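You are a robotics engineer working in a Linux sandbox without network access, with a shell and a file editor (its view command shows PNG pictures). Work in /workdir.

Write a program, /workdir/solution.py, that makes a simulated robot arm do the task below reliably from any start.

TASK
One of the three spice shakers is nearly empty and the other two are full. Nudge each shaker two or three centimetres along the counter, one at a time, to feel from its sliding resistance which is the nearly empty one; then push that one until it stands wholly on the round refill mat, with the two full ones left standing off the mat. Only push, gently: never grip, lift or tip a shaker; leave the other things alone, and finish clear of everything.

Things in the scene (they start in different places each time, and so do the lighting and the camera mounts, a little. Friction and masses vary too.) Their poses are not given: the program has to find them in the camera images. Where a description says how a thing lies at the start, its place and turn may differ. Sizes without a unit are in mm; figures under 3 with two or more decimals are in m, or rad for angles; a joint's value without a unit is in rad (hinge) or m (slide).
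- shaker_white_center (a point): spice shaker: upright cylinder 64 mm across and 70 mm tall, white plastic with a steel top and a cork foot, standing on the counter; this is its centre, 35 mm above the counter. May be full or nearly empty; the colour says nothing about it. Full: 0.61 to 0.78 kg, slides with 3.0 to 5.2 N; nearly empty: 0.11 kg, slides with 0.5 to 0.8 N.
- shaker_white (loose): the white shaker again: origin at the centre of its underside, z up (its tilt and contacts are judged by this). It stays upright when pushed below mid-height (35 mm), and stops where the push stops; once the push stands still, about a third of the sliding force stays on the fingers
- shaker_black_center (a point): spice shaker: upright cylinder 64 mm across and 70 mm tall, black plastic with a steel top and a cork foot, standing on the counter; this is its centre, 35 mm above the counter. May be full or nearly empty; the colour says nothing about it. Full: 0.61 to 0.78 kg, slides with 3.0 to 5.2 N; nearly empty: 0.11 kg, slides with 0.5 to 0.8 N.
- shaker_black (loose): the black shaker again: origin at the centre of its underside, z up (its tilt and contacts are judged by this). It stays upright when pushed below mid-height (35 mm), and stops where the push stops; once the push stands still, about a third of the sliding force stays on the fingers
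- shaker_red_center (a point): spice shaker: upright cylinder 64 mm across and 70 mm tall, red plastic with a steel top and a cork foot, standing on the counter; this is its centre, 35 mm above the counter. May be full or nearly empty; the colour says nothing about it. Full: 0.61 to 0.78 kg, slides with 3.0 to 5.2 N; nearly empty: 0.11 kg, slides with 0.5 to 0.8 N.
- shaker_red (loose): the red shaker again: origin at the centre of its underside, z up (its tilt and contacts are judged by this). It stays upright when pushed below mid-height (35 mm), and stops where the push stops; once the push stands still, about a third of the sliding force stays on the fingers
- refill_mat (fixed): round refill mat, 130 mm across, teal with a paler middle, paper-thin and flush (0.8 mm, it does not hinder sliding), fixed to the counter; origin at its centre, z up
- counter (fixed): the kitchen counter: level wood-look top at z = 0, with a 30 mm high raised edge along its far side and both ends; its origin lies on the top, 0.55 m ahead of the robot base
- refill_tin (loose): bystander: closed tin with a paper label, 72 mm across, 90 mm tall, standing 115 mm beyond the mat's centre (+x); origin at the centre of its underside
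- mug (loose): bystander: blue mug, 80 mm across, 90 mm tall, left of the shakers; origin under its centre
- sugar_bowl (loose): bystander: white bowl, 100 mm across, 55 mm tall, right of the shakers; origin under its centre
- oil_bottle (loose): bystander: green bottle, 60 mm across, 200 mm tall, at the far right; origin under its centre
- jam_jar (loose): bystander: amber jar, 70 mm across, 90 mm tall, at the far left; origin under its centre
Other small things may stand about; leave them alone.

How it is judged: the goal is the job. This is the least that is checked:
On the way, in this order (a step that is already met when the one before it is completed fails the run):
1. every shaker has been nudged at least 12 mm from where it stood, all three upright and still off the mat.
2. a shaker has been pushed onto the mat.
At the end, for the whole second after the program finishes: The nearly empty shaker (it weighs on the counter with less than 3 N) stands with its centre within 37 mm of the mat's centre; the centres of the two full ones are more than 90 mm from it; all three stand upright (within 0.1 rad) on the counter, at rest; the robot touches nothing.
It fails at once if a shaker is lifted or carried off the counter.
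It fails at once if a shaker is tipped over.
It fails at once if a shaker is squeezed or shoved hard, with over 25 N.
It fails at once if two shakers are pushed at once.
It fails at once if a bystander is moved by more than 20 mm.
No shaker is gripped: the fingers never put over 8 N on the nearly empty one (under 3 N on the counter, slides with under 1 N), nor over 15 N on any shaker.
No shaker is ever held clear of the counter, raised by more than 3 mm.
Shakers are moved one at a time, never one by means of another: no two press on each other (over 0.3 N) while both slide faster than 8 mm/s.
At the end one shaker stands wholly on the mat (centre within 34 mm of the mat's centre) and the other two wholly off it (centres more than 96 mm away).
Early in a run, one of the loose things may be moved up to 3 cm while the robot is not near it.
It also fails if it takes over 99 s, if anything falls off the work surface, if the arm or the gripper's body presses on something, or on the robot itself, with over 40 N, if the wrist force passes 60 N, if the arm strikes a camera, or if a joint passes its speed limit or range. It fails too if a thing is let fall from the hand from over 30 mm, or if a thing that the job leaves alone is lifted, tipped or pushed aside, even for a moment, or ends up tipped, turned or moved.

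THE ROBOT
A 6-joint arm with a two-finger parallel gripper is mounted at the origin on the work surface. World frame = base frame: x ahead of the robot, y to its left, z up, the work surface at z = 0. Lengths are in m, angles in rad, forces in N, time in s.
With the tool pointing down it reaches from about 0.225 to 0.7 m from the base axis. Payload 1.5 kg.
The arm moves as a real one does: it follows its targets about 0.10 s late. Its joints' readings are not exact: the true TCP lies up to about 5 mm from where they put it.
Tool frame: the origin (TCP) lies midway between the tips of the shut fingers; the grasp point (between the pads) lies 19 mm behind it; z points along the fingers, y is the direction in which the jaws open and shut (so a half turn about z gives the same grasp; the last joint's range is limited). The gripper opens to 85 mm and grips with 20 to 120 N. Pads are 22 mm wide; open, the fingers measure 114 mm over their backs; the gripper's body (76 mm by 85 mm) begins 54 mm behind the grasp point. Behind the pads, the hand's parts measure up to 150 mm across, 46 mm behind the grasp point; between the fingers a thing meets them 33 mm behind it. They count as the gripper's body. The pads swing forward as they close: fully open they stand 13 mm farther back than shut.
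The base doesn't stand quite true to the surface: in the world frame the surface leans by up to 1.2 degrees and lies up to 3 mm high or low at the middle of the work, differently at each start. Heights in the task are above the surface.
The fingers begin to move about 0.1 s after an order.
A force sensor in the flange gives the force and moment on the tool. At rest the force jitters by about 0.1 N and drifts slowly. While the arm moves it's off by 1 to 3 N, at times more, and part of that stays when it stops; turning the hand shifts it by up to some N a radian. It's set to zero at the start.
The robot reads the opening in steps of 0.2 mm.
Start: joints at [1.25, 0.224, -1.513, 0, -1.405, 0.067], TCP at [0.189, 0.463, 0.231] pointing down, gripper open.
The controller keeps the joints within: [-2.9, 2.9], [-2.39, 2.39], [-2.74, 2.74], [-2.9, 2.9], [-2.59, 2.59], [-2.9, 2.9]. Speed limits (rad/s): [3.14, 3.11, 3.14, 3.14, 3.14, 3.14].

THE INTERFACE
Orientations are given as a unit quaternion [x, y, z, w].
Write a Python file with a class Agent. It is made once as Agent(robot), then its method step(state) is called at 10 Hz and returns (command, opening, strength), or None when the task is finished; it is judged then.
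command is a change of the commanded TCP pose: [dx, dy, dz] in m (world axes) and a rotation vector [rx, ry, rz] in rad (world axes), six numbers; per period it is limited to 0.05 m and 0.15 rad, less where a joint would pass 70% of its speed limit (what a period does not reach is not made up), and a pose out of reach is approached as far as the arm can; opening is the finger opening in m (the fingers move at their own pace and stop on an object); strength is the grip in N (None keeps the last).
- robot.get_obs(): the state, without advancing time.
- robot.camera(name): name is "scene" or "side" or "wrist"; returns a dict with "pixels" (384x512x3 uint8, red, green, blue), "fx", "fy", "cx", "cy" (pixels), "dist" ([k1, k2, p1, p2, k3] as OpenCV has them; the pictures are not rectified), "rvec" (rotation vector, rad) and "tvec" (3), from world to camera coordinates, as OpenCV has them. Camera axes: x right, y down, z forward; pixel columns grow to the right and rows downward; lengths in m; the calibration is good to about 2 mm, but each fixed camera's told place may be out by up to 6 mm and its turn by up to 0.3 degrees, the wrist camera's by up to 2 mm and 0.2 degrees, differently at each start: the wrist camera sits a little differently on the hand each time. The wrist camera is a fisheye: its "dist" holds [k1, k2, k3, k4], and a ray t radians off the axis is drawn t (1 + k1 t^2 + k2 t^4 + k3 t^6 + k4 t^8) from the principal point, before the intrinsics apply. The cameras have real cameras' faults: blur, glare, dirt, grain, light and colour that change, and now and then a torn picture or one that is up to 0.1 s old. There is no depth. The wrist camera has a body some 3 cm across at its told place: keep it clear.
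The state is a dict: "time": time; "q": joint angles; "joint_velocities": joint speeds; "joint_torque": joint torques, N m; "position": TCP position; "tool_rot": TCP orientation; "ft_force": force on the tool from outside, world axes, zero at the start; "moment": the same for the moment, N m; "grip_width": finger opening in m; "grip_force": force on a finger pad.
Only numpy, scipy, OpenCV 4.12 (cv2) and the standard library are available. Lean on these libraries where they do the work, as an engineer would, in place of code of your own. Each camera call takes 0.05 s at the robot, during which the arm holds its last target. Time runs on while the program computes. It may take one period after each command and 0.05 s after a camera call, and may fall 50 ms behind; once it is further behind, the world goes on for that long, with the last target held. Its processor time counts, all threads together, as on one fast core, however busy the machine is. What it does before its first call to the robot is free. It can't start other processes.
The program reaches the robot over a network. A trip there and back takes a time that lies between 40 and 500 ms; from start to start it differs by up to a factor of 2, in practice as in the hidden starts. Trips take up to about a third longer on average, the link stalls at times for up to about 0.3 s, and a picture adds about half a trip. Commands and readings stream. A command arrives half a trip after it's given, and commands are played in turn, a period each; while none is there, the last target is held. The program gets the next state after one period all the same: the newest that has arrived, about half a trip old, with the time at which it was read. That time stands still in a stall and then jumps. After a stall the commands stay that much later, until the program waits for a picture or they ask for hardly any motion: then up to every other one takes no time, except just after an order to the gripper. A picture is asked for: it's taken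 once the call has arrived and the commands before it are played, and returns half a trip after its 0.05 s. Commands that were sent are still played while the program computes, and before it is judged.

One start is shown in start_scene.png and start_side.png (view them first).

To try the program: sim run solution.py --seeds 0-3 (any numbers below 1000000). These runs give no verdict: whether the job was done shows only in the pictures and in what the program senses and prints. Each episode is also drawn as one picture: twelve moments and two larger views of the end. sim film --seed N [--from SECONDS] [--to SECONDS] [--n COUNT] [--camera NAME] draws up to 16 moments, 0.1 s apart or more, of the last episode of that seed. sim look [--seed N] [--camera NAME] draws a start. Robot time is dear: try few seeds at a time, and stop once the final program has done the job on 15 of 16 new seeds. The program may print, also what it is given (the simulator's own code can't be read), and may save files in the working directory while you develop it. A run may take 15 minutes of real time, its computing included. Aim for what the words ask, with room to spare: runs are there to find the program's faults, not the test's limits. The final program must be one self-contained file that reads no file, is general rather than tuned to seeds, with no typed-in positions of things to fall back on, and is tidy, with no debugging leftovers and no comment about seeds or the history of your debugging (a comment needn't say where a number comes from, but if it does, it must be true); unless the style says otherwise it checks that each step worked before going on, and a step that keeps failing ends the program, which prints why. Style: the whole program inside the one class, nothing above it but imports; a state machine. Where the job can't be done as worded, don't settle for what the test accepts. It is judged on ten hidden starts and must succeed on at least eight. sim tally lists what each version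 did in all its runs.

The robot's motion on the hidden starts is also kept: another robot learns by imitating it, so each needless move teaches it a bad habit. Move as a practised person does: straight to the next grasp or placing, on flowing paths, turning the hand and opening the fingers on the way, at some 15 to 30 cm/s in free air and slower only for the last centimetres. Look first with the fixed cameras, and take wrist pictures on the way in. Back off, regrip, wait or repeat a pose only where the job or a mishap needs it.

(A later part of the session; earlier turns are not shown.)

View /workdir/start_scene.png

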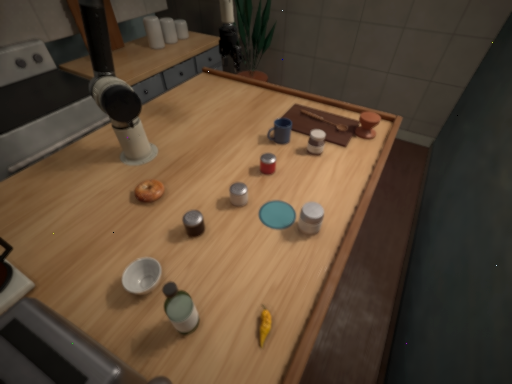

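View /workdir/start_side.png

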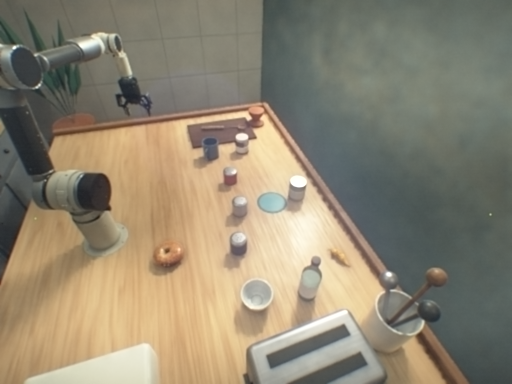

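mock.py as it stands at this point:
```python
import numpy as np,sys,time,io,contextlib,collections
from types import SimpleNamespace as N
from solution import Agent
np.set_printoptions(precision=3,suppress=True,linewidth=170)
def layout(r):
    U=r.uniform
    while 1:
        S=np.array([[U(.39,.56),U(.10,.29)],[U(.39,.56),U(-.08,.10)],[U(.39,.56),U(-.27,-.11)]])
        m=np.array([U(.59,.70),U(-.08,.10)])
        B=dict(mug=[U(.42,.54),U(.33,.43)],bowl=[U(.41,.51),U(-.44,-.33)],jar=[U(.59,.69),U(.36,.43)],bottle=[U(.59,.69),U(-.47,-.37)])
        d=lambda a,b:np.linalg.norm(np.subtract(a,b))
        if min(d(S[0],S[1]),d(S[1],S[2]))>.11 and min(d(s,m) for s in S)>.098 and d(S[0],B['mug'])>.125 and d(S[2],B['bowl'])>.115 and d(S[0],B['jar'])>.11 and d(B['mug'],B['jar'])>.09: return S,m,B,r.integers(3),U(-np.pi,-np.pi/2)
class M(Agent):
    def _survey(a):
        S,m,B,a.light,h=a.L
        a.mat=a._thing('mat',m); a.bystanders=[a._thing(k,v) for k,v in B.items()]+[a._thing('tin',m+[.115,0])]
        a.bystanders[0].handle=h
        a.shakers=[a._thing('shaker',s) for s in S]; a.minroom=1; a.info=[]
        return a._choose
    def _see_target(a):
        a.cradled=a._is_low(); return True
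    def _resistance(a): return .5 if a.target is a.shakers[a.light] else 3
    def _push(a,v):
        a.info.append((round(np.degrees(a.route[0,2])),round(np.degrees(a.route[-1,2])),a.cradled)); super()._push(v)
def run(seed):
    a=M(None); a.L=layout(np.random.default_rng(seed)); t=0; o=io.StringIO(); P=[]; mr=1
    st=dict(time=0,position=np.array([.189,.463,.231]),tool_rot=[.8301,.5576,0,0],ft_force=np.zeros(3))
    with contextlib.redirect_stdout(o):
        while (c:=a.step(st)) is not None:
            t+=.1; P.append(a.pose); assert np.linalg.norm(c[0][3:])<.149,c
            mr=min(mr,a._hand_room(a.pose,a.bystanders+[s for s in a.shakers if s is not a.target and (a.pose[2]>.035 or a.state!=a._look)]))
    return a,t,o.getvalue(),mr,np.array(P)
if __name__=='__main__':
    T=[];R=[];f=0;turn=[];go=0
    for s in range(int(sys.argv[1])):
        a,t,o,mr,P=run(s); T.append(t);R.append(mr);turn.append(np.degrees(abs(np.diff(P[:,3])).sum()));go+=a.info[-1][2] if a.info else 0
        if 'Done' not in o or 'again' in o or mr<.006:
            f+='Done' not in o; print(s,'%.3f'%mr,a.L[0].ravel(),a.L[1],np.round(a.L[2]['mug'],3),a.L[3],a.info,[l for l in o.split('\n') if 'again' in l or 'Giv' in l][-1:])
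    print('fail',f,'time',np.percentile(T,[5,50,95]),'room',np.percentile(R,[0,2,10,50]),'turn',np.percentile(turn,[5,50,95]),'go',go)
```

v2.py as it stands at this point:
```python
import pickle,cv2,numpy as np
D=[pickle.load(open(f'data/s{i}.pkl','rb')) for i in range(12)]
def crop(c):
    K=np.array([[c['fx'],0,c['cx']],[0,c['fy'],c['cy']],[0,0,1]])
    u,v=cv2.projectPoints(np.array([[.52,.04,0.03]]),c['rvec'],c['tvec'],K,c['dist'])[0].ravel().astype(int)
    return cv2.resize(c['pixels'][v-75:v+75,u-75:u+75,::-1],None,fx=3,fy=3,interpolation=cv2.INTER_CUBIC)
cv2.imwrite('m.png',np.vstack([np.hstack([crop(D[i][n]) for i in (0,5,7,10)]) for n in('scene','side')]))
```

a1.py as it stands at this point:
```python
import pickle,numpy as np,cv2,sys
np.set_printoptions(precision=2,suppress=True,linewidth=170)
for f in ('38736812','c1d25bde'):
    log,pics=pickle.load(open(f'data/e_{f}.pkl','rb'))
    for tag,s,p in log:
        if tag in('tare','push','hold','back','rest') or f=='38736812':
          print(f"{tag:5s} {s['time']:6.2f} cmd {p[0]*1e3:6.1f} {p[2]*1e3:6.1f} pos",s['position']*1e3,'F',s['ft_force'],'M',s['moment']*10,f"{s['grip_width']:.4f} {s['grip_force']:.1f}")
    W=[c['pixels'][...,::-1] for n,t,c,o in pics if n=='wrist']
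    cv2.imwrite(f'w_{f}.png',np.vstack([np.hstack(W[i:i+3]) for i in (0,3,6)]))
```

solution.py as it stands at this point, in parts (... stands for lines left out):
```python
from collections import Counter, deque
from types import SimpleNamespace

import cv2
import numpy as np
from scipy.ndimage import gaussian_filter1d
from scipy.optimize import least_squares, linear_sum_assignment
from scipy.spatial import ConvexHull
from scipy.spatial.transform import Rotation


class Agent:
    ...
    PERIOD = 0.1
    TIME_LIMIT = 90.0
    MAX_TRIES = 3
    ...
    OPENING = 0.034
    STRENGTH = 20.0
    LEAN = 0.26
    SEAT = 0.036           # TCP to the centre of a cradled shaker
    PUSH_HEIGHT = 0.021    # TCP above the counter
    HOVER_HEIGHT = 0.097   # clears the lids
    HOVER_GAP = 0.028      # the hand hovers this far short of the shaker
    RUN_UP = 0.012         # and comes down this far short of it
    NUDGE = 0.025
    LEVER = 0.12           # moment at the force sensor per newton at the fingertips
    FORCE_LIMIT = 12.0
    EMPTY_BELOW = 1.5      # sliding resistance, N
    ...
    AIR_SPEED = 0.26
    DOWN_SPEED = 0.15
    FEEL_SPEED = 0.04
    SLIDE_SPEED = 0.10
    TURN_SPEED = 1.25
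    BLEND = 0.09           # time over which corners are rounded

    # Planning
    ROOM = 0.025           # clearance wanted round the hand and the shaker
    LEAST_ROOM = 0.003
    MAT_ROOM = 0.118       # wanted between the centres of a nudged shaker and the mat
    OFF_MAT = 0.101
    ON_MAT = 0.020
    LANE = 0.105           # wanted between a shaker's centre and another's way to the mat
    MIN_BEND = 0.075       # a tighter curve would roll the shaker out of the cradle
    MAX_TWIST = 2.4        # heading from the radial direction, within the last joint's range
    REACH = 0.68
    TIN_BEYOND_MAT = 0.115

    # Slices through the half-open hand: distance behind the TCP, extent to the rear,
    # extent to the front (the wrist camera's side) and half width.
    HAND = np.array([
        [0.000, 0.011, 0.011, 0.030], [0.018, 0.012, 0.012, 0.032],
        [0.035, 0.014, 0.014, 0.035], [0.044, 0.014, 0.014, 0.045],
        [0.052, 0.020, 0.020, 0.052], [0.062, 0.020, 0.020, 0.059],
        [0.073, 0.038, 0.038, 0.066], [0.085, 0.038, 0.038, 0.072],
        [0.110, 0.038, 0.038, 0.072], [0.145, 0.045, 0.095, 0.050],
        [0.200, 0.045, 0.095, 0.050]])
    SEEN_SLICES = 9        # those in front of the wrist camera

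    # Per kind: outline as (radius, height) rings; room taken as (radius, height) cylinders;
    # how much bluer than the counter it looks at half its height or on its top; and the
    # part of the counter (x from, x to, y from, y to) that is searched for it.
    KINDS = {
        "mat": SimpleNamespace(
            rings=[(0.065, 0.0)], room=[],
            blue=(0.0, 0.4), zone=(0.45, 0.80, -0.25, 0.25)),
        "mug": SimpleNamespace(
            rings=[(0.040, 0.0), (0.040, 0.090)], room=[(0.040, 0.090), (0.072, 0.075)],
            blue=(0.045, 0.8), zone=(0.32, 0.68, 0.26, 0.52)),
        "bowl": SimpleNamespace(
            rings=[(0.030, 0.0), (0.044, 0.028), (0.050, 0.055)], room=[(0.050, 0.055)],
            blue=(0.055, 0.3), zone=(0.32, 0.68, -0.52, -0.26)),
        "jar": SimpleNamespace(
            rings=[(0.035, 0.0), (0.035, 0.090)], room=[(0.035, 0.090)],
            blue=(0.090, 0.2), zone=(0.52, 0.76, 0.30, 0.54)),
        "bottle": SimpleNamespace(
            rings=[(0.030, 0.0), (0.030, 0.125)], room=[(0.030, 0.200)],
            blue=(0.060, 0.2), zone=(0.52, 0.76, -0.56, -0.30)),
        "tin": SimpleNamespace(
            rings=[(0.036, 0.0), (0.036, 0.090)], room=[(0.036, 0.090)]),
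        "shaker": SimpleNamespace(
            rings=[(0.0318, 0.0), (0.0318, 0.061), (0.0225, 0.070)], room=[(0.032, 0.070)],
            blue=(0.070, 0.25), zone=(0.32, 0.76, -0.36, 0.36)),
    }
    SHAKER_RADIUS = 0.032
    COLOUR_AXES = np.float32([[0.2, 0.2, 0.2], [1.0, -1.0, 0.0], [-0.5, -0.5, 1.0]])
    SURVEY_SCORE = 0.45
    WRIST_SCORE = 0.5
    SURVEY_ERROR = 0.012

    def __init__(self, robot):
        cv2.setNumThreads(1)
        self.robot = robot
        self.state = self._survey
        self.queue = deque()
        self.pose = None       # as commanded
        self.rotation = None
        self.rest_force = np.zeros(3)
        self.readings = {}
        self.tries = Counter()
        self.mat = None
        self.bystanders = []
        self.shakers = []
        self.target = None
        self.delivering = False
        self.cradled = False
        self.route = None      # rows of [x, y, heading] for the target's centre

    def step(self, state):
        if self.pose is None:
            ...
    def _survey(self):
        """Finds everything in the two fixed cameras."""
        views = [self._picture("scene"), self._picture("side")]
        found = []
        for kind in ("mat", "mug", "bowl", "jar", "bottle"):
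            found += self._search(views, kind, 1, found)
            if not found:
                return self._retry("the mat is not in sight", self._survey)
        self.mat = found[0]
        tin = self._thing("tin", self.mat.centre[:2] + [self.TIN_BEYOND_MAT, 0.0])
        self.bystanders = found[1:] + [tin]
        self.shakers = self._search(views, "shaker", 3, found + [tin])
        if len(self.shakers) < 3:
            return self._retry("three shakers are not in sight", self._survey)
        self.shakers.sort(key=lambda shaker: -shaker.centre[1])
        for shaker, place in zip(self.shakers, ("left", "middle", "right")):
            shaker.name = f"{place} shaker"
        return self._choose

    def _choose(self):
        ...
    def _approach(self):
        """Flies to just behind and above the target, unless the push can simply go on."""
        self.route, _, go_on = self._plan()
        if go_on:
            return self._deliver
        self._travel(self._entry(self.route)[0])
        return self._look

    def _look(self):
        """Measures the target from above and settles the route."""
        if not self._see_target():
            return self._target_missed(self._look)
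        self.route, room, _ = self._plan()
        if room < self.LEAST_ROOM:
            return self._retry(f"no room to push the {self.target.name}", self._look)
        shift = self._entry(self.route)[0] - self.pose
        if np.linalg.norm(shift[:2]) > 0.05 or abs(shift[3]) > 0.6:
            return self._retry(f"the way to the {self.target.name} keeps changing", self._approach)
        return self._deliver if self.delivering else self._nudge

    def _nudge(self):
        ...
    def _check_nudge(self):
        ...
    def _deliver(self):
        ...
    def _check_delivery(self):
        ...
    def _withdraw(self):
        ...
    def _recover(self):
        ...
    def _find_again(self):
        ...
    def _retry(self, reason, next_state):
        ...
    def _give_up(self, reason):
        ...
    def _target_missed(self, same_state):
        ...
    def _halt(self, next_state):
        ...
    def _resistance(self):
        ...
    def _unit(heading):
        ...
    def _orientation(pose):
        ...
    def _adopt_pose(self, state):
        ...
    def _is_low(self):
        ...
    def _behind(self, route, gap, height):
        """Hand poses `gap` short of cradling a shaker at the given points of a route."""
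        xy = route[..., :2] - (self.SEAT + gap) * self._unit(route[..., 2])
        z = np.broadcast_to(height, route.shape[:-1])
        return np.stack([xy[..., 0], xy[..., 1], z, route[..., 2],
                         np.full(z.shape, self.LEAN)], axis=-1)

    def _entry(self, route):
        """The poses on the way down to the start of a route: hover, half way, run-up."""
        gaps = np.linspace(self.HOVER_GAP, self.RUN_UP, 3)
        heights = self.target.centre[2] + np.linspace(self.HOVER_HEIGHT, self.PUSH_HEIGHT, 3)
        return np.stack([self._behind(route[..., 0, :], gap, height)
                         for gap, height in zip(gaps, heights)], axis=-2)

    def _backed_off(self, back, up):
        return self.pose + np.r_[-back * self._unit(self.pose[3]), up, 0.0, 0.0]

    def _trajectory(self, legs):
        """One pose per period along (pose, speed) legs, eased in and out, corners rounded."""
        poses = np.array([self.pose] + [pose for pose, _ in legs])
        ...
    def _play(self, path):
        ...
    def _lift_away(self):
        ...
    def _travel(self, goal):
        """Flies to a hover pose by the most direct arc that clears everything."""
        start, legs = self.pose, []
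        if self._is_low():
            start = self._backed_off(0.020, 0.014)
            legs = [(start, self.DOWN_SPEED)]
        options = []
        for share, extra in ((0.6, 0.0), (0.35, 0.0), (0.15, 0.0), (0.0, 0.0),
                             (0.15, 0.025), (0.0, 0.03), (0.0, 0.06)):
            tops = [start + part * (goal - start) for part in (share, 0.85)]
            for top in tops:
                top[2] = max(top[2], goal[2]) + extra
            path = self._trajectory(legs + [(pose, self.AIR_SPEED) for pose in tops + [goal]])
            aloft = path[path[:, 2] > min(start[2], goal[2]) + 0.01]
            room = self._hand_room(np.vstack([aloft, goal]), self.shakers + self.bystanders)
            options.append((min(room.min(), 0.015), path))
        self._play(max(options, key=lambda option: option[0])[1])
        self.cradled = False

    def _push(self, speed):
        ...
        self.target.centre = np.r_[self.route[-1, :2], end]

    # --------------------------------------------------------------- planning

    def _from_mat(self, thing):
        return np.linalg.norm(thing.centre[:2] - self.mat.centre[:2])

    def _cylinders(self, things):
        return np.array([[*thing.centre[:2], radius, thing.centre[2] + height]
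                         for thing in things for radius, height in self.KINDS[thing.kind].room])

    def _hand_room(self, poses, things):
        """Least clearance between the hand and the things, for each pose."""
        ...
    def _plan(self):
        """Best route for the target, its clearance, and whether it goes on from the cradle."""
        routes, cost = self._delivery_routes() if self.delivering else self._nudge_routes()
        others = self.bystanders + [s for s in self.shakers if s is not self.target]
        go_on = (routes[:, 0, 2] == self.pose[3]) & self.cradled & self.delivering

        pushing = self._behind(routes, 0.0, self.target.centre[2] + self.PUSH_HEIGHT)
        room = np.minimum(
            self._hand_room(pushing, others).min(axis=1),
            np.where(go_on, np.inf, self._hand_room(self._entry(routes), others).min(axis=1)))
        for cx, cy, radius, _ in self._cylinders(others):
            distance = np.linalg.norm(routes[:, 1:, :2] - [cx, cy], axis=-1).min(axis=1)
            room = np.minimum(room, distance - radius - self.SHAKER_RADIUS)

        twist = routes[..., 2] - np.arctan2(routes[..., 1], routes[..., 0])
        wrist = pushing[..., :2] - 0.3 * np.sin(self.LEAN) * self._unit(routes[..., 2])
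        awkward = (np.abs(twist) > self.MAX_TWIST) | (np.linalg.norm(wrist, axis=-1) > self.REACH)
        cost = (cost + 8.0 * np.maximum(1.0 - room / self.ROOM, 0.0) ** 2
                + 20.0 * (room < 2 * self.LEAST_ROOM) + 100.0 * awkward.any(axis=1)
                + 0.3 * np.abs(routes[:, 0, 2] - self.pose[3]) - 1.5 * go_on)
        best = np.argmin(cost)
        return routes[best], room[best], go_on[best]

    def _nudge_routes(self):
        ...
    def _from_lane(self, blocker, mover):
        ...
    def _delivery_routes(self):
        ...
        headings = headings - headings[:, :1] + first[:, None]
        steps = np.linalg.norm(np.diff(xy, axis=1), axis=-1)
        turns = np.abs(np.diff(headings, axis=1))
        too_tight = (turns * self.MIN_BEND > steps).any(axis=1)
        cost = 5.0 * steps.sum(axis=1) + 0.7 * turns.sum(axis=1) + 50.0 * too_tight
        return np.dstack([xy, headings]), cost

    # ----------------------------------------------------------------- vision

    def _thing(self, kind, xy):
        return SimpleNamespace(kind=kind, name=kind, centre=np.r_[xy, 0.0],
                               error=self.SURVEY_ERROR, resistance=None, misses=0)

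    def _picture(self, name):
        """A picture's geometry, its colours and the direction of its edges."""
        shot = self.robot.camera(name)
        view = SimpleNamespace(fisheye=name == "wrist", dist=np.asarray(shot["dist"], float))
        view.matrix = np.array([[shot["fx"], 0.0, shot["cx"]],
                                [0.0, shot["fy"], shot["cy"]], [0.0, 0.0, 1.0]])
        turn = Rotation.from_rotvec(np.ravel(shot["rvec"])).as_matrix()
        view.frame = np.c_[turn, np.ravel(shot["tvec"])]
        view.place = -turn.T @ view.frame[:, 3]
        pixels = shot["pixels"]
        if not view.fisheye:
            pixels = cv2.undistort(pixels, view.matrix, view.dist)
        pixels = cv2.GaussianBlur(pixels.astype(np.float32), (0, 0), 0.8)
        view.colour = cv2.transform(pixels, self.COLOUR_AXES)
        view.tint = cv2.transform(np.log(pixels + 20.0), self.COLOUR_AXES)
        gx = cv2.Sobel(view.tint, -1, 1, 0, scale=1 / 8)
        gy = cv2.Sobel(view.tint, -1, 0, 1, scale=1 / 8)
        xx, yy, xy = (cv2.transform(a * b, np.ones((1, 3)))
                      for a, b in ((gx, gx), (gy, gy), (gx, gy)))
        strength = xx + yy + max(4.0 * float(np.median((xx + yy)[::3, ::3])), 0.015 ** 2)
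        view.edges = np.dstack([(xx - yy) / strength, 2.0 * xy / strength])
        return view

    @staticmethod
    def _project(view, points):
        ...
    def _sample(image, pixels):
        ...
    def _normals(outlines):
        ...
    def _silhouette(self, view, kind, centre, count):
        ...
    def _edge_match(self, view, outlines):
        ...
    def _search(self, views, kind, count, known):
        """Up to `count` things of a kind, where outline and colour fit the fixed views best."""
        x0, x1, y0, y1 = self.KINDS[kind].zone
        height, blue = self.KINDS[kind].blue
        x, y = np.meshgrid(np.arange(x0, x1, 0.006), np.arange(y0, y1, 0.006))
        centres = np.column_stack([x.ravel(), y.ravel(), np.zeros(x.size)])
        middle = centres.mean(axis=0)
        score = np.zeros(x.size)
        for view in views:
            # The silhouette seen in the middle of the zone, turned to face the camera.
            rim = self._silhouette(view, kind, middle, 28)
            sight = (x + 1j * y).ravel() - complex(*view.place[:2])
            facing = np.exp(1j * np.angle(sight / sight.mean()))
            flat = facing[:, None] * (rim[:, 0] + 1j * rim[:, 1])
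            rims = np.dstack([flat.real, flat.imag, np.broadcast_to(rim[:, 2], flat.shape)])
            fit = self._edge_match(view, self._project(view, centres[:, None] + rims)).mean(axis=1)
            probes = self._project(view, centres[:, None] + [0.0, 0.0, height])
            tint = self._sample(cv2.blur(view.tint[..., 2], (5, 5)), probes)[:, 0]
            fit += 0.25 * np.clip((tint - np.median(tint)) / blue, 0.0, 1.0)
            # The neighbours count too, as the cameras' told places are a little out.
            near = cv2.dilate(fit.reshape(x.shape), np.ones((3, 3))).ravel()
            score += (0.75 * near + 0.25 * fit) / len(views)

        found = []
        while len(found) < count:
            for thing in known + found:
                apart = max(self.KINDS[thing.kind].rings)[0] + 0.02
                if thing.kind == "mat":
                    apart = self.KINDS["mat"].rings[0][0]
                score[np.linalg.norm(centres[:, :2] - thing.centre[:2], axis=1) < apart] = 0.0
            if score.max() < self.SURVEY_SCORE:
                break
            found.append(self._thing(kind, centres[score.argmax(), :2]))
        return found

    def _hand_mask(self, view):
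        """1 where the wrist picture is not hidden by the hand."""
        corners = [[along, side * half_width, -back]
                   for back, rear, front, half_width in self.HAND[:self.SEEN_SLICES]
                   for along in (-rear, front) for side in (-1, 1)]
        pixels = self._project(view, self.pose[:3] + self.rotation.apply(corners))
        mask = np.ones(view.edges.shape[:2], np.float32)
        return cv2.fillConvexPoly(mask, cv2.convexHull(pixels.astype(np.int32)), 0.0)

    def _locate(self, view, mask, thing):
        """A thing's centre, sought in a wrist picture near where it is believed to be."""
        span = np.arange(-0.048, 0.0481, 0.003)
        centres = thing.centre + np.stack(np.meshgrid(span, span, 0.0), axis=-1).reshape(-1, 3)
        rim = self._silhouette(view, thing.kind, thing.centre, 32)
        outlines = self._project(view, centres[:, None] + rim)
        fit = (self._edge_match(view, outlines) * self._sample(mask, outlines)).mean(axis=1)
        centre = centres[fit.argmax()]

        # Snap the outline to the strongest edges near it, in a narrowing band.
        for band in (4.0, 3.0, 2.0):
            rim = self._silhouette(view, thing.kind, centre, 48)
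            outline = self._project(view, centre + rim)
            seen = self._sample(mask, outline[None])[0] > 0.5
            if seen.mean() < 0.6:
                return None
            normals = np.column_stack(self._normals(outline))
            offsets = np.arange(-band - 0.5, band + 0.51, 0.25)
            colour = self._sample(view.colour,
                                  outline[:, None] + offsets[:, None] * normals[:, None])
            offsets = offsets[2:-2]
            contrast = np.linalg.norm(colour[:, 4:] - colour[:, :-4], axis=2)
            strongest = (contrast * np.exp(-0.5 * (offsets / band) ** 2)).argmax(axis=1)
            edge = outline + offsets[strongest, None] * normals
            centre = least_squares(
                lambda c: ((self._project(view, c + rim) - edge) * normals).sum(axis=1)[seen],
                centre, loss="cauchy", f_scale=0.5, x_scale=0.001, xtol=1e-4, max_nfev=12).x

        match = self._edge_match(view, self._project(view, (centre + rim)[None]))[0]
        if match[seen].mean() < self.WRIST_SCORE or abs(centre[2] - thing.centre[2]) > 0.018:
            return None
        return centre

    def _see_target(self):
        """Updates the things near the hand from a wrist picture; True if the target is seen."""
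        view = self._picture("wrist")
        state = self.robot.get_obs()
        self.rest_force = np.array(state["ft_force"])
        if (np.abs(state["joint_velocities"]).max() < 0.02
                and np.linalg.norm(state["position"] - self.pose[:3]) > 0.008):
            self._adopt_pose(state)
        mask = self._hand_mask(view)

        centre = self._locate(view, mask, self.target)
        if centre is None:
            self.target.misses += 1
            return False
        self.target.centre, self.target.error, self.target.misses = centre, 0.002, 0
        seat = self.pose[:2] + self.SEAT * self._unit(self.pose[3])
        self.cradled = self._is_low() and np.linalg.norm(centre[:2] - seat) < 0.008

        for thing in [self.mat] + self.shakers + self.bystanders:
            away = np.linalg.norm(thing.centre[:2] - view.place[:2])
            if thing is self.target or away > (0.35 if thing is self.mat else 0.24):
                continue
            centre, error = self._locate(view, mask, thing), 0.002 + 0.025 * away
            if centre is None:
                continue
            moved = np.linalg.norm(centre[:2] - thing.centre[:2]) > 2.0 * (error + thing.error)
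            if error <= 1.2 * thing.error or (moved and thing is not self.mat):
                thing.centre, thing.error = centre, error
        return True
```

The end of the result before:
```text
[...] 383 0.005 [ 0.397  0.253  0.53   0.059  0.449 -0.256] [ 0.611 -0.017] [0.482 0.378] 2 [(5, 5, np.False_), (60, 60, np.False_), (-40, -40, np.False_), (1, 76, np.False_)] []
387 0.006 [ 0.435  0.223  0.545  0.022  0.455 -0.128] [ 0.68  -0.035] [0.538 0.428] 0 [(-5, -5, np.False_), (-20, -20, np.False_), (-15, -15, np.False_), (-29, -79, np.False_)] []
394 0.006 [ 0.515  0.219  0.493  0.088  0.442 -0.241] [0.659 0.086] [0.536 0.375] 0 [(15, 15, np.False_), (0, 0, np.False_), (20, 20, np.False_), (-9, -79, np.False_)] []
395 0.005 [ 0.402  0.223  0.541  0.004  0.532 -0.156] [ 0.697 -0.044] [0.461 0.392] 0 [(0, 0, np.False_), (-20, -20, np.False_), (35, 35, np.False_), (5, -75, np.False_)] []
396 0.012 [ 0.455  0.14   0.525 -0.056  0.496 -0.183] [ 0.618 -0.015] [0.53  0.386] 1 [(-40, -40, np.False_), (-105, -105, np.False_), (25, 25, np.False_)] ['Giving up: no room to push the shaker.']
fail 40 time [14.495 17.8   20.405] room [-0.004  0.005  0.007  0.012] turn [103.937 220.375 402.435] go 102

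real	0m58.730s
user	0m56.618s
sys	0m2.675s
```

```bash
cd /workdir; python3 - <<'E'
s=open('solution.py').read()
def rep(a,b):
    global s
    assert s.count(a)==1,a
    s=s.replace(a,b)
def between(a,b,new):
    global s
    i=s.index(a); j=s.index(b,i); s=s[:i]+new+s[j:]

between("    # Planning\n","    SHAKER_RADIUS",'''    # Planning
    ROOM = 0.025           # clearance wanted round the hand and the shaker
    LEAST_ROOM = 0.003
    MAT_ROOM = 0.116       # wanted between the centres of a nudged shaker and the mat
    OFF_MAT = 0.101
    ON_MAT = 0.020
    MIN_BEND = 0.065       # a tighter curve could roll the shaker out of the cradle
    MAX_TWIST = 2.4        # heading from the radial direction, within the last joint's range
    REACH = 0.68
    TABLE_SPAN = 0.2       # half the width of a clearance table
    TABLE_CELL = 0.002
    TIN_BEYOND_MAT = 0.115
    HANDLE_FROM_MUG = 0.056

    # Slices through the half-open hand: distance behind the TCP, extent to the rear,
    # extent to the front (the wrist camera's side) and half width.
    HAND = np.array([
        [0.000, 0.011, 0.011, 0.031], [0.018, 0.012, 0.012, 0.032],   # fingers
        [0.035, 0.014, 0.014, 0.035], [0.042, 0.014, 0.014, 0.043],
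        [0.048, 0.014, 0.014, 0.049], [0.057, 0.014, 0.014, 0.053],   # outer links
        [0.068, 0.014, 0.014, 0.058], [0.080, 0.014, 0.014, 0.063],
        [0.095, 0.014, 0.014, 0.070], [0.052, 0.020, 0.020, 0.035],   # inner links
        [0.073, 0.038, 0.038, 0.043], [0.110, 0.038, 0.038, 0.050],   # body
        [0.145, 0.045, 0.095, 0.050], [0.200, 0.045, 0.095, 0.050]])  # camera and wrist
    SEEN_SLICES = 12       # those in front of the wrist camera

    # Per kind: the room it takes as (radius, height); its outline as (radius, height) rings;
    # a height on its axis and how much bluer than the counter it looks there; and the part
    # of the counter (x from, x to, y from, y to) that is searched for it.
    KINDS = {
        "mat": SimpleNamespace(
            room=(0.065, 0.0), rings=[(0.065, 0.0)],
            blue=(0.0, 0.4), zone=(0.45, 0.80, -0.25, 0.25)),
        "mug": SimpleNamespace(
            room=(0.040, 0.090), rings=[(0.040, 0.0), (0.040, 0.090)],
            blue=(0.045, 0.8), zone=(0.32, 0.68, 0.26, 0.52)),
        "handle": SimpleNamespace(room=(0.020, 0.076)),
        "bowl": SimpleNamespace(
            room=(0.050, 0.055), rings=[(0.030, 0.0), (0.044, 0.028), (0.050, 0.055)],
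            blue=(0.055, 0.3), zone=(0.32, 0.68, -0.52, -0.26)),
        "jar": SimpleNamespace(
            room=(0.035, 0.090), rings=[(0.035, 0.0), (0.035, 0.090)],
            blue=(0.090, 0.2), zone=(0.52, 0.76, 0.30, 0.54)),
        "bottle": SimpleNamespace(
            room=(0.030, 0.200), rings=[(0.030, 0.0), (0.030, 0.125)],
            blue=(0.060, 0.2), zone=(0.52, 0.76, -0.56, -0.30)),
        "tin": SimpleNamespace(room=(0.036, 0.090), rings=[(0.036, 0.0), (0.036, 0.090)]),
        "shaker": SimpleNamespace(
            room=(0.032, 0.070), rings=[(0.0318, 0.0), (0.0318, 0.061), (0.0225, 0.070)],
            blue=(0.070, 0.25), zone=(0.32, 0.76, -0.36, 0.36)),
    }
''')
rep("    SHAKER_RADIUS = 0.032\n","")
rep('''        self.route = None      # rows of [x, y, heading] for the target's centre
''','''        self.route = None      # rows of [x, y, heading] for the target's centre
        self.curves = self._make_curves()
        self.room_tables = {kind: self._make_room_tables(kind) for kind in self.KINDS}
''')
rep('''        self.bystanders = []
''','''        self.handle = self._thing("handle", [0.0, 0.0])
        self.bystanders = []
''')
rep('''        self.bystanders = found[1:] + [tin]
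        self.shakers = self._search(views, "shaker", 3, found + [tin])
        if len(self.shakers) < 3:
            return self._retry("three shakers are not in sight", self._survey)
''','''        self.bystanders = found[1:] + [tin]
        self.shakers = self._search(views, "shaker", 3, found + [tin])
        if len(self.shakers) < 3:
            return self._retry("three shakers are not in sight", self._survey)
        for mug in found:
            if mug.kind == "mug":
                self._place_handle(views, mug)
                self.bystanders.append(self.handle)
''')
between("    def _entry(self","    def _backed_off",'''    def _entry(self, start, floor):
        """The poses on the way down to the start of a route: hover, half way, run-up."""
        gaps = np.linspace(self.HOVER_GAP, self.RUN_UP, 3)
        heights = floor + np.linspace(self.HOVER_HEIGHT, self.PUSH_HEIGHT, 3)
        return [self._behind(start, gap, height) for gap, height in zip(gaps, heights)]

    def _hover(self):
        return self._entry(self.route[0], self.target.centre[2])[0]

''')
rep("self._travel(self._entry(self.route)[0])","self._travel(self._hover())")
rep("shift = self._entry(self.route)[0] - self.pose","shift = self._hover() - self.pose")
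rep("self._entry(self.route)\n","self._entry(self.route[0], start)\n")
rep('''            room = self._hand_room(np.vstack([aloft, goal]), self.shakers + self.bystanders)
            options.append((min(room.min(), 0.015), path))
''','''            room = min(self._hand_room(np.vstack([aloft, goal]), thing.kind, thing.centre).min()
                       for thing in self.shakers + self.bystanders)
            options.append((min(room, 0.015), path))
''')
between("    def _cylinders(","    # ----------------------------------------------------------------- vision",'''    def _hand_room(self, poses, kind, centre):
        """Clearance between the hand and a thing, per pose; clearance above counts double."""
        back, rear, front, half_width = self.HAND.T
        radius, height = self.KINDS[kind].room
        x, y, z, heading, lean = np.moveaxis(poses[..., None], -2, 0)
        dx, dy = centre[0] - x, centre[1] - y
        along = dx * np.cos(heading) + dy * np.sin(heading) + back * np.sin(lean)
        across = np.abs(dy * np.cos(heading) - dx * np.sin(heading))
        beside = np.hypot(along - np.clip(along, -rear, front),
                          np.maximum(across - half_width, 0.0)) - radius
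        above = z + back * np.cos(lean) - rear * np.sin(lean) - centre[2] - height
        return np.maximum(beside, 2.0 * above).min(axis=-1)

    def _make_room_tables(self, kind):
        """Clearance to a thing while pushing and while coming down, for fast look-up.

        Rows and columns are the thing's distance across and along from the pushed shaker.
        """
        span = np.arange(-self.TABLE_SPAN, self.TABLE_SPAN + 1e-6, self.TABLE_CELL)
        along, across = np.meshgrid(span, span)
        shaker = np.dstack([-along, -across, np.zeros_like(along)])
        pushing, *entry = (
            self._hand_room(poses, kind, np.zeros(3))
            for poses in [self._behind(shaker, 0.0, self.PUSH_HEIGHT), *self._entry(shaker, 0.0)])
        touching = self.KINDS[kind].room[0] + self.KINDS["shaker"].room[0]
        pushing = np.minimum(pushing, np.hypot(along, across) - touching)
        return pushing.astype(np.float32), np.min(entry, axis=0).astype(np.float32)

    def _make_curves(self):
        """A family of cubic Bezier curves from (0, 0) to (1, 0), as routes."""
        first, last, out, into = (grid.reshape(-1, 1) for grid in np.meshgrid(
            np.radians(np.arange(-130, 131, 10)), np.radians(np.arange(-120, 121, 15)),
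            [0.2, 0.4, 0.7], [0.2, 0.4, 0.7]))
        control = np.hstack([0.0 * out, out * np.exp(1j * first),
                             1.0 - into * np.exp(1j * last), 1.0 + 0.0 * out])
        points = BPoly(control.T[:, None], [0.0, 1.0])
        t = np.linspace(0.0, 1.0, 21)
        xy, tangent = points(t).T, points.derivative()(t).T
        headings = np.unwrap(np.angle(tangent), axis=1)
        steps, turns = np.abs(np.diff(xy, axis=1)), np.abs(np.diff(headings, axis=1))
        return SimpleNamespace(xy=xy, headings=headings, length=steps.sum(axis=1),
                               turning=turns.sum(axis=1),
                               bend=(steps / (turns + 1e-9)).min(axis=1))

    def _rate(self, routes, obstacles, go_on=False):
        """Clearance of each route past (kind, place) obstacles, and what its risks cost."""
        x, y, heading = np.moveaxis(routes.astype(np.float32), -1, 0)
        cos, sin = np.cos(heading), np.sin(heading)
        room = np.full(len(routes), self.ROOM)
        for kind, place in obstacles:
            dx, dy = float(place[0]) - x, float(place[1]) - y
            column = (dx * cos + dy * sin + self.TABLE_SPAN) / self.TABLE_CELL
            row = (dy * cos - dx * sin + self.TABLE_SPAN) / self.TABLE_CELL
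            pushing, entry = (
                cv2.remap(table, column[:, part], row[:, part], cv2.INTER_NEAREST,
                          borderValue=self.ROOM).min(axis=1)
                for table, part in zip(self.room_tables[kind], (np.s_[:], np.s_[:1])))
            room = np.minimum(room, np.where(go_on, pushing, np.minimum(pushing, entry)))
        wrist_back = self.SEAT + 0.3 * np.sin(self.LEAN)
        awkward = ((np.abs(heading - np.arctan2(y, x)) > self.MAX_TWIST)
                   | (np.hypot(x - wrist_back * cos, y - wrist_back * sin) > self.REACH))
        return room, (8.0 * (1.0 - room / self.ROOM) ** 2 + 20.0 * (room < 2 * self.LEAST_ROOM)
                      + 100.0 * awkward.any(axis=1))

    def _obstacles(self, moving, target_place):
        """Everything but the moving shaker, with the target standing at the given place."""
        return [(thing.kind, target_place if thing is self.target else thing.centre)
                for thing in self.shakers + self.bystanders if thing is not moving]

    def _plan(self):
        if not self.delivering:
            return self._plan_nudge()
        return self._plan_delivery(self.target, self.target.centre,
                                   self.pose[3] if self.cradled else None)

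    def _plan_delivery(self, shaker, target_place, cradle_heading=None, budget=np.inf):
        """The straightest clear curve to the mat, if possible going on from the cradle."""
        start = complex(*(target_place if shaker is self.target else shaker.centre)[:2])
        span = complex(*self.mat.centre[:2]) - start
        obstacles = self._obstacles(shaker, target_place)
        curves = self.curves
        first = curves.headings[:, 0] + np.angle(span)
        go_on = np.zeros(len(first), bool)
        cost = 5.0 * abs(span) * (curves.length - 1.0) + 0.7 * curves.turning
        if cradle_heading is not None:
            go_on = np.abs(first - cradle_heading) < np.radians(5.5)
            cost += 1.5 * ~go_on
        if self.delivering:
            cost += 0.3 * np.abs(first - self.pose[3])
        usable = np.flatnonzero(curves.bend * abs(span) > self.MIN_BEND)
        usable = usable[np.argsort(cost[usable])]

        plan = SimpleNamespace(cost=budget)
        for batch in np.split(usable, [40, 200, 600]):
            if len(batch) == 0 or cost[batch[0]] >= plan.cost:
                break
            xy = start + span * curves.xy[batch]
            routes = np.dstack([xy.real, xy.imag, curves.headings[batch] + np.angle(span)])
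            room, risk = self._rate(routes, obstacles, go_on[batch])
            total = cost[batch] + risk
            best = total.argmin()
            if total[best] < plan.cost:
                plan = SimpleNamespace(cost=total[best], route=routes[best], room=room[best],
                                       go_on=go_on[batch[best]])
        return plan

    def _plan_nudge(self):
        """A short straight push that ends off the mat and leaves the best way onto it."""
        start, mat = self.target.centre[:2], self.mat.centre[:2]
        headings = np.r_[self.pose[3], np.radians(np.arange(-170, 171, 10))]
        xy = start + np.linspace(0.0, self.NUDGE, 3)[:, None] * self._unit(headings)[:, None]
        routes = np.dstack([xy, np.repeat(headings[:, None], 3, axis=1)])
        room, cost = self._rate(routes, self._obstacles(self.target, start))
        cost += 400.0 * np.maximum(self.MAT_ROOM - np.linalg.norm(xy[:, -1] - mat, axis=1), 0.0)
        cost += 0.3 * np.abs(headings - np.arctan2(*(mat - start)[::-1]))
        cost += 0.3 * np.abs(headings - self.pose[3])
        if self.state == self._look:
            cost[1:] += 0.5

        felt = [shaker for shaker in self.shakers if shaker.resistance is not None]
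        suspects = ([shaker for shaker in felt if shaker.resistance < self.EMPTY_BELOW]
                    or [shaker for shaker in self.shakers if shaker.resistance is None])
        plan = SimpleNamespace(cost=np.inf)
        for i in np.argsort(cost):
            total = cost[i]
            for shaker in suspects:
                goes_on = shaker is self.target and len(felt) == 2
                total += self._plan_delivery(
                    shaker, xy[i, -1], headings[i] if goes_on else None,
                    min((plan.cost - total) * len(suspects), 60.0)).cost / len(suspects)
                if total >= plan.cost - 1e-9:
                    break
            else:
                plan = SimpleNamespace(cost=total, route=routes[i], room=room[i], go_on=False)
        return plan

''')
rep('''        self.route, _, go_on = self._plan()
        if go_on:
''','''        plan = self._plan()
        self.route = plan.route
        if plan.go_on and plan.room >= self.LEAST_ROOM:
''')
rep('''        self.route, room, _ = self._plan()
        if room < self.LEAST_ROOM:
''','''        plan = self._plan()
        self.route = plan.route
        if plan.room < self.LEAST_ROOM:
''')
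rep("from scipy.ndimage","from scipy.interpolate import BPoly\nfrom scipy.ndimage")
rep('''                apart = max(self.KINDS[thing.kind].rings)[0] + 0.02
                if thing.kind == "mat":
                    apart = self.KINDS["mat"].rings[0][0]
''','''                apart = self.KINDS[thing.kind].room[0] + (0.0 if thing.kind == "mat" else 0.02)
''')
rep('''    def _hand_mask(''','''    def _place_handle(self, views, mug):
        """Turns the handle to where the views show blue beside the mug's own outline."""
        directions = self._unit(np.radians(np.arange(0, 360, 6)))
        arc = np.linspace(-1.0, 1.0, 7)
        out, up = 0.044 + 0.024 * np.cos(arc), 0.046 + 0.026 * np.sin(arc)
        loops = mug.centre + np.dstack([directions[:, None] * out[:, None],
                                        np.broadcast_to(up, (len(directions), len(arc)))])
        score = 0.0
        for view in views:
            body = self._project(view, mug.centre + self._silhouette(view, "mug", mug.centre, 32))
            body += 1.5 * np.sign(body - body.mean(axis=0))
            outside = cv2.fillConvexPoly(np.ones(view.edges.shape[:2], np.float32),
                                         cv2.convexHull(np.rint(body).astype(np.int32)), 0.0)
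            pixels = self._project(view, loops)
            tint, outside = self._sample(view.tint, pixels)[..., 2], self._sample(outside, pixels)
            excess = tint - np.percentile(tint, 20)
            score += (outside * (np.minimum(excess / excess.max(), 0.6) - 0.2)).mean(axis=1)
        best = gaussian_filter1d(score, 1.0, mode="wrap").argmax()
        self.handle.centre = mug.centre + np.r_[self.HANDLE_FROM_MUG * directions[best], 0.0]

    def _hand_mask(''')
rep('''            if thing is self.target or away > (0.35 if thing is self.mat else 0.24):
                continue
''','''            if (thing is self.target or thing is self.handle
                    or away > (0.35 if thing is self.mat else 0.24)):
                continue
''')
rep('''                thing.centre, thing.error = centre, error
''','''                thing.centre, thing.error = centre, error
                if thing.kind == "mug":
                    self._place_handle([view], thing)
''')
open('solution.py','w').write(s)

m=open('mock.py').read()
m=m.replace("a.bystanders[0].handle=h","a.handle.centre=a.bystanders[0].centre+[.056*np.cos(h),.056*np.sin(h),0]; a.bystanders.append(a.handle)")
m=m.replace("class M(Agent):","A0=Agent(None)\nclass M(Agent):\n    def _make_curves(a): return A0.curves\n    def _make_room_tables(a,k): return A0.room_tables[k]\n    def _plan(a):\n        t=time.process_time(); p=super()._plan(); PT.append(time.process_time()-t); return p")
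m=m.replace("def layout","PT=[]\ndef layout")
m=m.replace("a._hand_room(a.pose,a.bystanders+[s for s in a.shakers if s is not a.target and (a.pose[2]>.035 or a.state!=a._look)])","min(a._hand_room(a.pose,b.kind,b.centre) for b in a.bystanders+[s for s in a.shakers if s is not a.target and (a.pose[2]>.035 or a.state!=a._look)])")
m=m.replace("a.cradled))","int(a.cradled)))").replace("'go',go)","'go',go,'plan',np.percentile(PT,[50,90,100]))")
open('mock.py','w').write(m)
E
time python3 mock.py 400
cat > t2.py <<'E'
import pickle,time,numpy as np,cv2
from solution import Agent
class R:
    def camera(s,n): return s.d[n]
r=R();a=Agent(r);ims=[]
for i in range(12):
    r.d=pickle.load(open(f'data/s{i}.pkl','rb')); a._survey(); mug=a.bystanders[0]
    h0=a.handle.centre.copy(); v=a._picture('wrist'); c0=mug.centre.copy()
    c=a._locate(v,np.ones((384,512),np.float32),mug)
    if c is not None: mug.centre=c
    a._place_handle([v],mug); h1=a.handle.centre
    ang=lambda d:np.degrees(np.arctan2(d[1],d[0])).round()
    print(i,ang(h0-c0),ang(h1-mug.centre),None if c is None else ((c-c0)*1e3).round())
    im=cv2.resize(r.d['wrist']['pixels'][...,::-1],None,fx=3,fy=3)
    for h,col in((h0-c0+mug.centre,(0,0,255)),(h1,(0,255,0))):
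        cv2.circle(im,tuple((a._project(v,h[None]+[0,0,.046])[0]*3+1).astype(int).tolist()),4,col,-1)
    u,w=(a._project(v,mug.centre[None]+[0,0,.04])[0]*3).astype(int); ims.append(im[w-130:w+130,u-130:u+130])
cv2.imwrite('m.png',np.vstack([np.hstack(ims[i:i+4]) for i in (0,4,8)]))
E
python3 t2.py
```

View /workdir/m.png

```text
39 0.011 [ 0.486  0.285  0.525 -0.059  0.535 -0.226] [ 0.618 -0.005] [0.513 0.41 ] 0 [(160, 160, 0), (130, 130, 0), (70, 70, 0)] ['Giving up: no room to push the shaker.']
54 0.012 [ 0.53   0.279  0.426  0.039  0.506 -0.138] [ 0.602 -0.076] [0.455 0.392] 0 [(10, 10, 0), (10, 10, 0), (-60, -60, 0)] ['Giving up: no room to push the shaker.']
56 0.010 [ 0.546  0.25   0.458  0.059  0.416 -0.162] [ 0.663 -0.045] [0.477 0.356] 0 [(68, 68, 0), (20, 20, 0), (20, 20, 0)] ['Giving up: no room to push the shaker.']
68 0.002 [ 0.462  0.209  0.5    0.086  0.433 -0.254] [ 0.633 -0.041] [0.485 0.338] 0 [(160, 160, 0), (0, 0, 0), (0, 0, 0), (-33, -98, 0)] []
118 0.005 [ 0.476  0.215  0.53   0.038  0.559 -0.132] [ 0.65  -0.057] [0.494 0.356] 0 [(10, 10, 0), (10, 10, 0), (-40, -40, 0), (9, -76, 0)] []
124 0.006 [ 0.503  0.233  0.399 -0.069  0.551 -0.23 ] [ 0.635 -0.03 ] [0.456 0.367] 0 [(10, 10, 0), (10, 10, 0), (20, 20, 0), (2, -83, 0)] []
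174 0.006 [ 0.461  0.28   0.538 -0.028  0.439 -0.216] [ 0.634 -0.062] [0.426 0.43 ] 0 [(20, 20, 0), (100, 100, 0), (10, 10, 0), (13, -97, 0)] []
256 0.012 [ 0.512  0.288  0.559  0.004  0.415 -0.214] [0.614 0.092] [0.489 0.42 ] 0 [(20, 20, 0), (-60, -60, 0), (-60, -60, 0)] ['Giving up: no room to push the shaker.']
295 0.004 [ 0.421  0.268  0.454 -0.042  0.423 -0.217] [ 0.617 -0.079] [0.422 0.394] 0 [(30, 30, 0), (20, 20, 0), (20, 20, 0), (16, -94, 0)] []
333 0.005 [ 0.546  0.231  0.428 -0.035  0.503 -0.207] [ 0.688 -0.019] [0.475 0.336] 2 [(-110, -110, 0), (-100, -100, 0), (50, 50, 0), (45, 45, 1)] []
347 0.005 [ 0.521  0.195  0.554  0.073  0.497 -0.161] [0.645 0.034] [0.435 0.39 ] 1 [(-40, -40, 0), (140, 140, 0), (110, 110, 0), (-17, -42, 0)] []
352 0.004 [ 0.438  0.208  0.522  0.038  0.549 -0.21 ] [0.686 0.037] [0.427 0.348] 0 [(30, 30, 0), (30, 30, 0), (50, 50, 0), (21, -69, 0)] []
380 0.005 [ 0.5    0.239  0.506 -0.014  0.459 -0.22 ] [ 0.654 -0.045] [0.48  0.414] 0 [(-20, -20, 0), (-20, -20, 0), (10, 10, 0), (-25, -80, 0)] []
fail 4 time [15.195 17.8   20.5  ] room [0.002 0.006 0.011 0.012] turn [ 59.114 150.599 340.107] go 122 plan [0.004 0.039 0.183]
0 72.0 -138.0 [ 13. -20.   2.]
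1 -144.0 -132.0 [-3.  1. -3.]
2 90.0 -120.0 [  1. -11.   2.]
3 126.0 -120.0 [-4.  9. -6.]
4 -96.0 -132.0 [ 13. -16.  -4.]
5 90.0 -114.0 [  8. -21.   2.]
6 90.0 -126.0 [  6. -11.   2.]
7 -120.0 -114.0 [  6. -16.   3.]
8 -126.0 -120.0 [-6.  1. -4.]
9 138.0 -168.0 [ 5. -6. -4.]
10 -126.0 -120.0 [ -3. -18.   5.]
11 132.0 -174.0 [  6.  -2. -10.]

real	1m19.551s
user	1m19.321s
sys	0m0.439s
```

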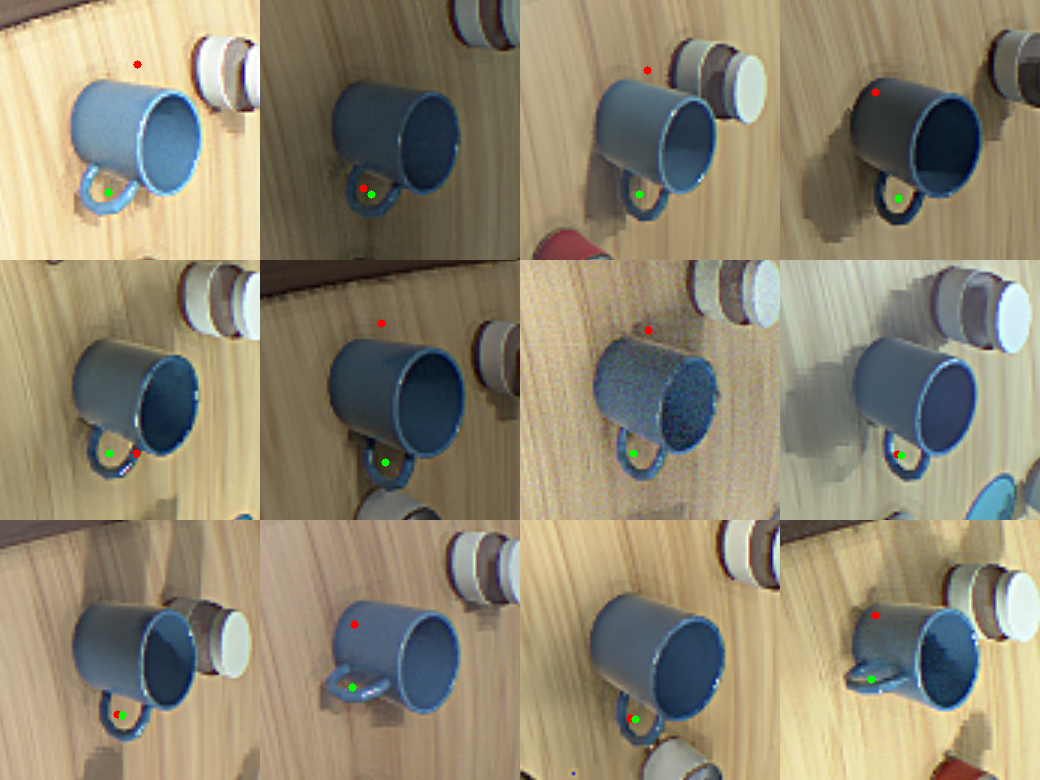

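```bash
cd /workdir; python3 - <<'E'
s=open('solution.py').read()
def rep(a,b):
    global s
    assert s.count(a)==1,a
    s=s.replace(a,b)
def between(a,b,new):
    global s
    i=s.index(a); j=s.index(b,i); s=s[:i]+new+s[j:]
rep("LEAST_ROOM = 0.003","LEAST_ROOM = 0.006")
rep("(room < 2 * self.LEAST_ROOM)","(room < 1.5 * self.LEAST_ROOM)")
rep('''        self.handle = self._thing("handle", [0.0, 0.0])
''','''        self.handle = None
''')
rep('''"""Finds everything in the two fixed cameras."""''','''"""Finds everything in the two fixed cameras, and the mug's handle in the wrist's."""''')
between("        for mug in found:","        self.shakers.sort",'''        for mug in (thing for thing in found if thing.kind == "mug"):
            self.handle = self._thing("handle", mug.centre[:2])
            self.bystanders.append(self.handle)
            view = self._picture("wrist")
            self._update(view, mug)
            self._place_handle(view, mug)
''')
between("    def _place_handle(","    def _hand_mask",'''    def _place_handle(self, view, mug):
        """Turns the handle to where a wrist picture shows blue beside the mug's own outline."""
        directions = self._unit(np.radians(np.arange(0, 360, 6)))
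        arc = np.linspace(-1.0, 1.0, 7)
        out, up = 0.044 + 0.024 * np.cos(arc), 0.046 + 0.026 * np.sin(arc)
        loops = self._project(view, mug.centre + np.dstack(
            [directions[:, None] * out[:, None], np.broadcast_to(up, (len(directions), len(arc)))]))
        body = self._project(view, mug.centre + self._silhouette(view, "mug", mug.centre, 32))
        body += 1.5 * np.sign(body - body.mean(axis=0))
        outside = cv2.fillConvexPoly(view.clear.copy(),
                                     cv2.convexHull(np.rint(body).astype(np.int32)), 0.0)
        tint = self._sample(view.tint, loops)[..., 2]
        excess = tint - np.percentile(tint, 20)
        evidence = self._sample(outside, loops) * (np.minimum(excess / excess.max(), 0.6) - 0.2)
        score = gaussian_filter1d(evidence.mean(axis=1), 1.0, mode="wrap")
        if score.max() > 0.08:
            offset = self.HANDLE_FROM_MUG * directions[score.argmax()]
            self.handle.centre = mug.centre + np.r_[offset, 0.0]

''')
rep('''2.0 * xy / strength])
''','''2.0 * xy / strength])
        if view.fisheye:
            view.clear = self._hand_mask(view)
''')
rep("def _locate(self, view, mask, thing):","def _locate(self, view, thing):")
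rep("        fit = (self._edge_match(view, outlines) * self._sample(mask, outlines)).mean(axis=1)\n        centre = centres[fit.argmax()]",
    "        fit = self._edge_match(view, outlines) * self._sample(view.clear, outlines)\n        centre = centres[fit.mean(axis=1).argmax()]")
rep("self._sample(mask, outline[None])","self._sample(view.clear, outline[None])")
rep('''        mask = self._hand_mask(view)

        centre = self._locate(view, mask, self.target)''','''
        centre = self._locate(view, self.target)''')
i=s.index("        for thing in [self.mat] + self.shakers + self.bystanders:")
s=s[:i]+'''        for thing in [self.mat] + self.shakers + self.bystanders:
            near = np.linalg.norm(thing.centre[:2] - view.place[:2]) < (
                0.35 if thing is self.mat else 0.24)
            if near and thing is not self.target and thing is not self.handle:
                if self._update(view, thing) and thing.kind == "mug":
                    self._place_handle(view, thing)
        return True

    def _update(self, view, thing):
        """Takes a thing's place from a wrist picture if that is a better view, or it has moved."""
        centre = self._locate(view, thing)
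        if centre is None:
            return False
        error = 0.002 + 0.025 * np.linalg.norm(centre[:2] - view.place[:2])
        shift = centre - thing.centre
        moved = thing is not self.mat and np.linalg.norm(shift[:2]) > 1.5 * (error + thing.error)
        if error > 1.2 * thing.error and not moved:
            return False
        thing.centre, thing.error = centre, error
        if thing.kind == "mug":
            self.handle.centre = self.handle.centre + shift
        return True
'''
rep('''        if plan.go_on and plan.room >= self.LEAST_ROOM:
''','''        if self.delivering and plan.room < self.LEAST_ROOM:
            self.delivering, self.target.resistance = False, None
            return self._retry("no clear way to the mat without another nudge", self._approach)
        if plan.go_on:
''')
rep('''return self._retry(f"no room to push the {self.target.name}", self._look)''','''return self._retry(f"no room to push the {self.target.name}", self._approach)''')
open('solution.py','w').write(s)
t=open('t2.py').read()
open('t2.py','w').write('''
import pickle,numpy as np
from solution import Agent
class R:
    def camera(s,n): return s.d[n]
r=R();a=Agent(r)
for i in range(12):
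    r.d=pickle.load(open(f'data/s{i}.pkl','rb')); a._adopt_pose(r.d['state']); a._survey(); d=a.handle.centre-a.bystanders[0].centre
    print(i,np.degrees(np.arctan2(d[1],d[0])).round(),np.linalg.norm(d).round(3),end=' | ')
''')
E
python3 t2.py; echo; python3 mock.py 400
cat > hook.txt <<'E'


import pickle, zlib, time as _t
Base = Agent
class Spy:
    def __init__(s, r): s.r = r; s.pics = []; s.a = None
    def get_obs(s): return s.r.get_obs()
    def camera(s, n):
        c = s.r.camera(n); s.pics.append((n, s.a.state.__name__ if s.a.state else 'end', c, s.r.get_obs(), s.a.pose.copy(), [(t.kind, t.centre.copy()) for t in ([s.a.mat] if s.a.mat else []) + s.a.shakers + s.a.bystanders])); return c
class Agent(Base):
    def __init__(s, r):
        super().__init__(Spy(r)); s.robot.a = s; s.log = []
    def _locate(s, v, t):
        c = super()._locate(v, t); s.log.append(('loc', len(s.robot.pics) - 1, t.name, t.centre.copy(), c)); return c
    def _plan(s):
        p = super()._plan(); print('   plan %s %.0f>%.0f room %.0f' % (s.state.__name__, *np.degrees(p.route[[0, -1], 2]), p.room * 1e3)); return p
    def step(s, st):
        c = super().step(st)
        s.log.append(('st', s.state.__name__ if s.state else 'end', st, s.pose.copy()))
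        if c is None:
            for n in ('scene', 'side', 'wrist'): s.robot.camera(n)
            name = 'data/r_%08x.pkl' % zlib.crc32(s.robot.pics[0][2]['pixels'].tobytes())
            pickle.dump((s.log, s.robot.pics), open(name, 'wb')); print(name)
        return c
E
cat solution.py hook.txt > dev.py; sim run dev.py --seeds 0-1
```

```text
0 -138.0 0.056 | 1 -132.0 0.056 | 2 -120.0 0.056 | 3 0.0 0.0 | 4 -132.0 0.056 | 5 -114.0 0.056 | 6 -126.0 0.056 | 7 0.0 0.0 | 8 -120.0 0.056 | 9 -168.0 0.056 | 10 -120.0 0.056 | 11 0.0 0.0 | 
seed 0: ran (23.49 s, 0.23 s of it while the program computed)
  peaks (forces smoothed over 0.04 s; joint_speed as a share of its limit): {'wrist_N': 2.53, 'joint_speed': 0.68}
  printed:
       plan _approach -10>-10 room 25
       plan _look -10>-10 room 25
    The left shaker slid 24 mm with 3.1 N and stands 299 mm from the mat's centre.
       plan _approach 120>120 room 25
       plan _look 120>120 room 25
    The middle shaker slid 24 mm with 0.6 N and stands 120 mm from the mat's centre.
       plan _approach 120>120 room 25
       plan _look 120>120 room 25
    The right shaker slid 23 mm with 3.1 N and stands 190 mm from the mat's centre.
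    The middle shaker is the nearly empty one.
       plan _approach -23>-23 room 25
       plan _look -24>-24 room 25
    Done: the middle shaker stands 1 mm from the mat's centre.
    data/r_5ebb4c5e.pkl
seed 1: ran (19.43 s, 0.08 s of it while the program computed)
  peaks (forces smoothed over 0.04 s; joint_speed as a share of its limit): {'wrist_N': 2.18, 'joint_speed': 0.68}
  printed:
       plan _approach -20>-20 room 25
       plan _look -20>-20 room 25
    The left shaker slid 23 mm with 2.6 N and stands 238 mm from the mat's centre.
       plan _approach -10>-10 room 25
       plan _look -10>-10 room 25
    The middle shaker slid 24 mm with 3.1 N and stands 184 mm from the mat's centre.
       plan _approach 50>50 room 25
       plan _look 50>50 room 25
    The right shaker slid 29 mm with 0.4 N and stands 271 mm from the mat's centre.
    The right shaker is the nearly empty one.
       plan _approach 47>47 room 25
    Done: the right shaker stands 5 mm from the mat's centre.
    data/r_38736812.pkl
seed 0 drawn, picture: /workdir/pics/film_16_0.png
seed 1 drawn, picture: /workdir/pics/film_16_1.png
2 run
Traceback (most recent call last):
  File "/workdir/mock.py", line 42, in <module>
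    a,t,o,mr,P=run(s); T.append(t);R.append(mr);turn.append(np.degrees(abs(np.diff(P[:,3])).sum()));go+=a.info[-1][2] if a.info else 0
               ~~~^^^
  File "/workdir/mock.py", line 35, in run
    while (c:=a.step(st)) is not None:
              ~~~~~~^^^^
  File "/workdir/solution.py", line 141, in step
    self.state = self.state()
                 ~~~~~~~~~~^^
  File "/workdir/mock.py", line 23, in _survey
    a.handle.centre=a.bystanders[0].centre+[.056*np.cos(h),.056*np.sin(h),0]; a.bystanders.append(a.handle)
    ^^^^^^^^^^^^^^^
AttributeError: 'NoneType' object has no attribute 'centre' and no __dict__ for setting new attributes
```

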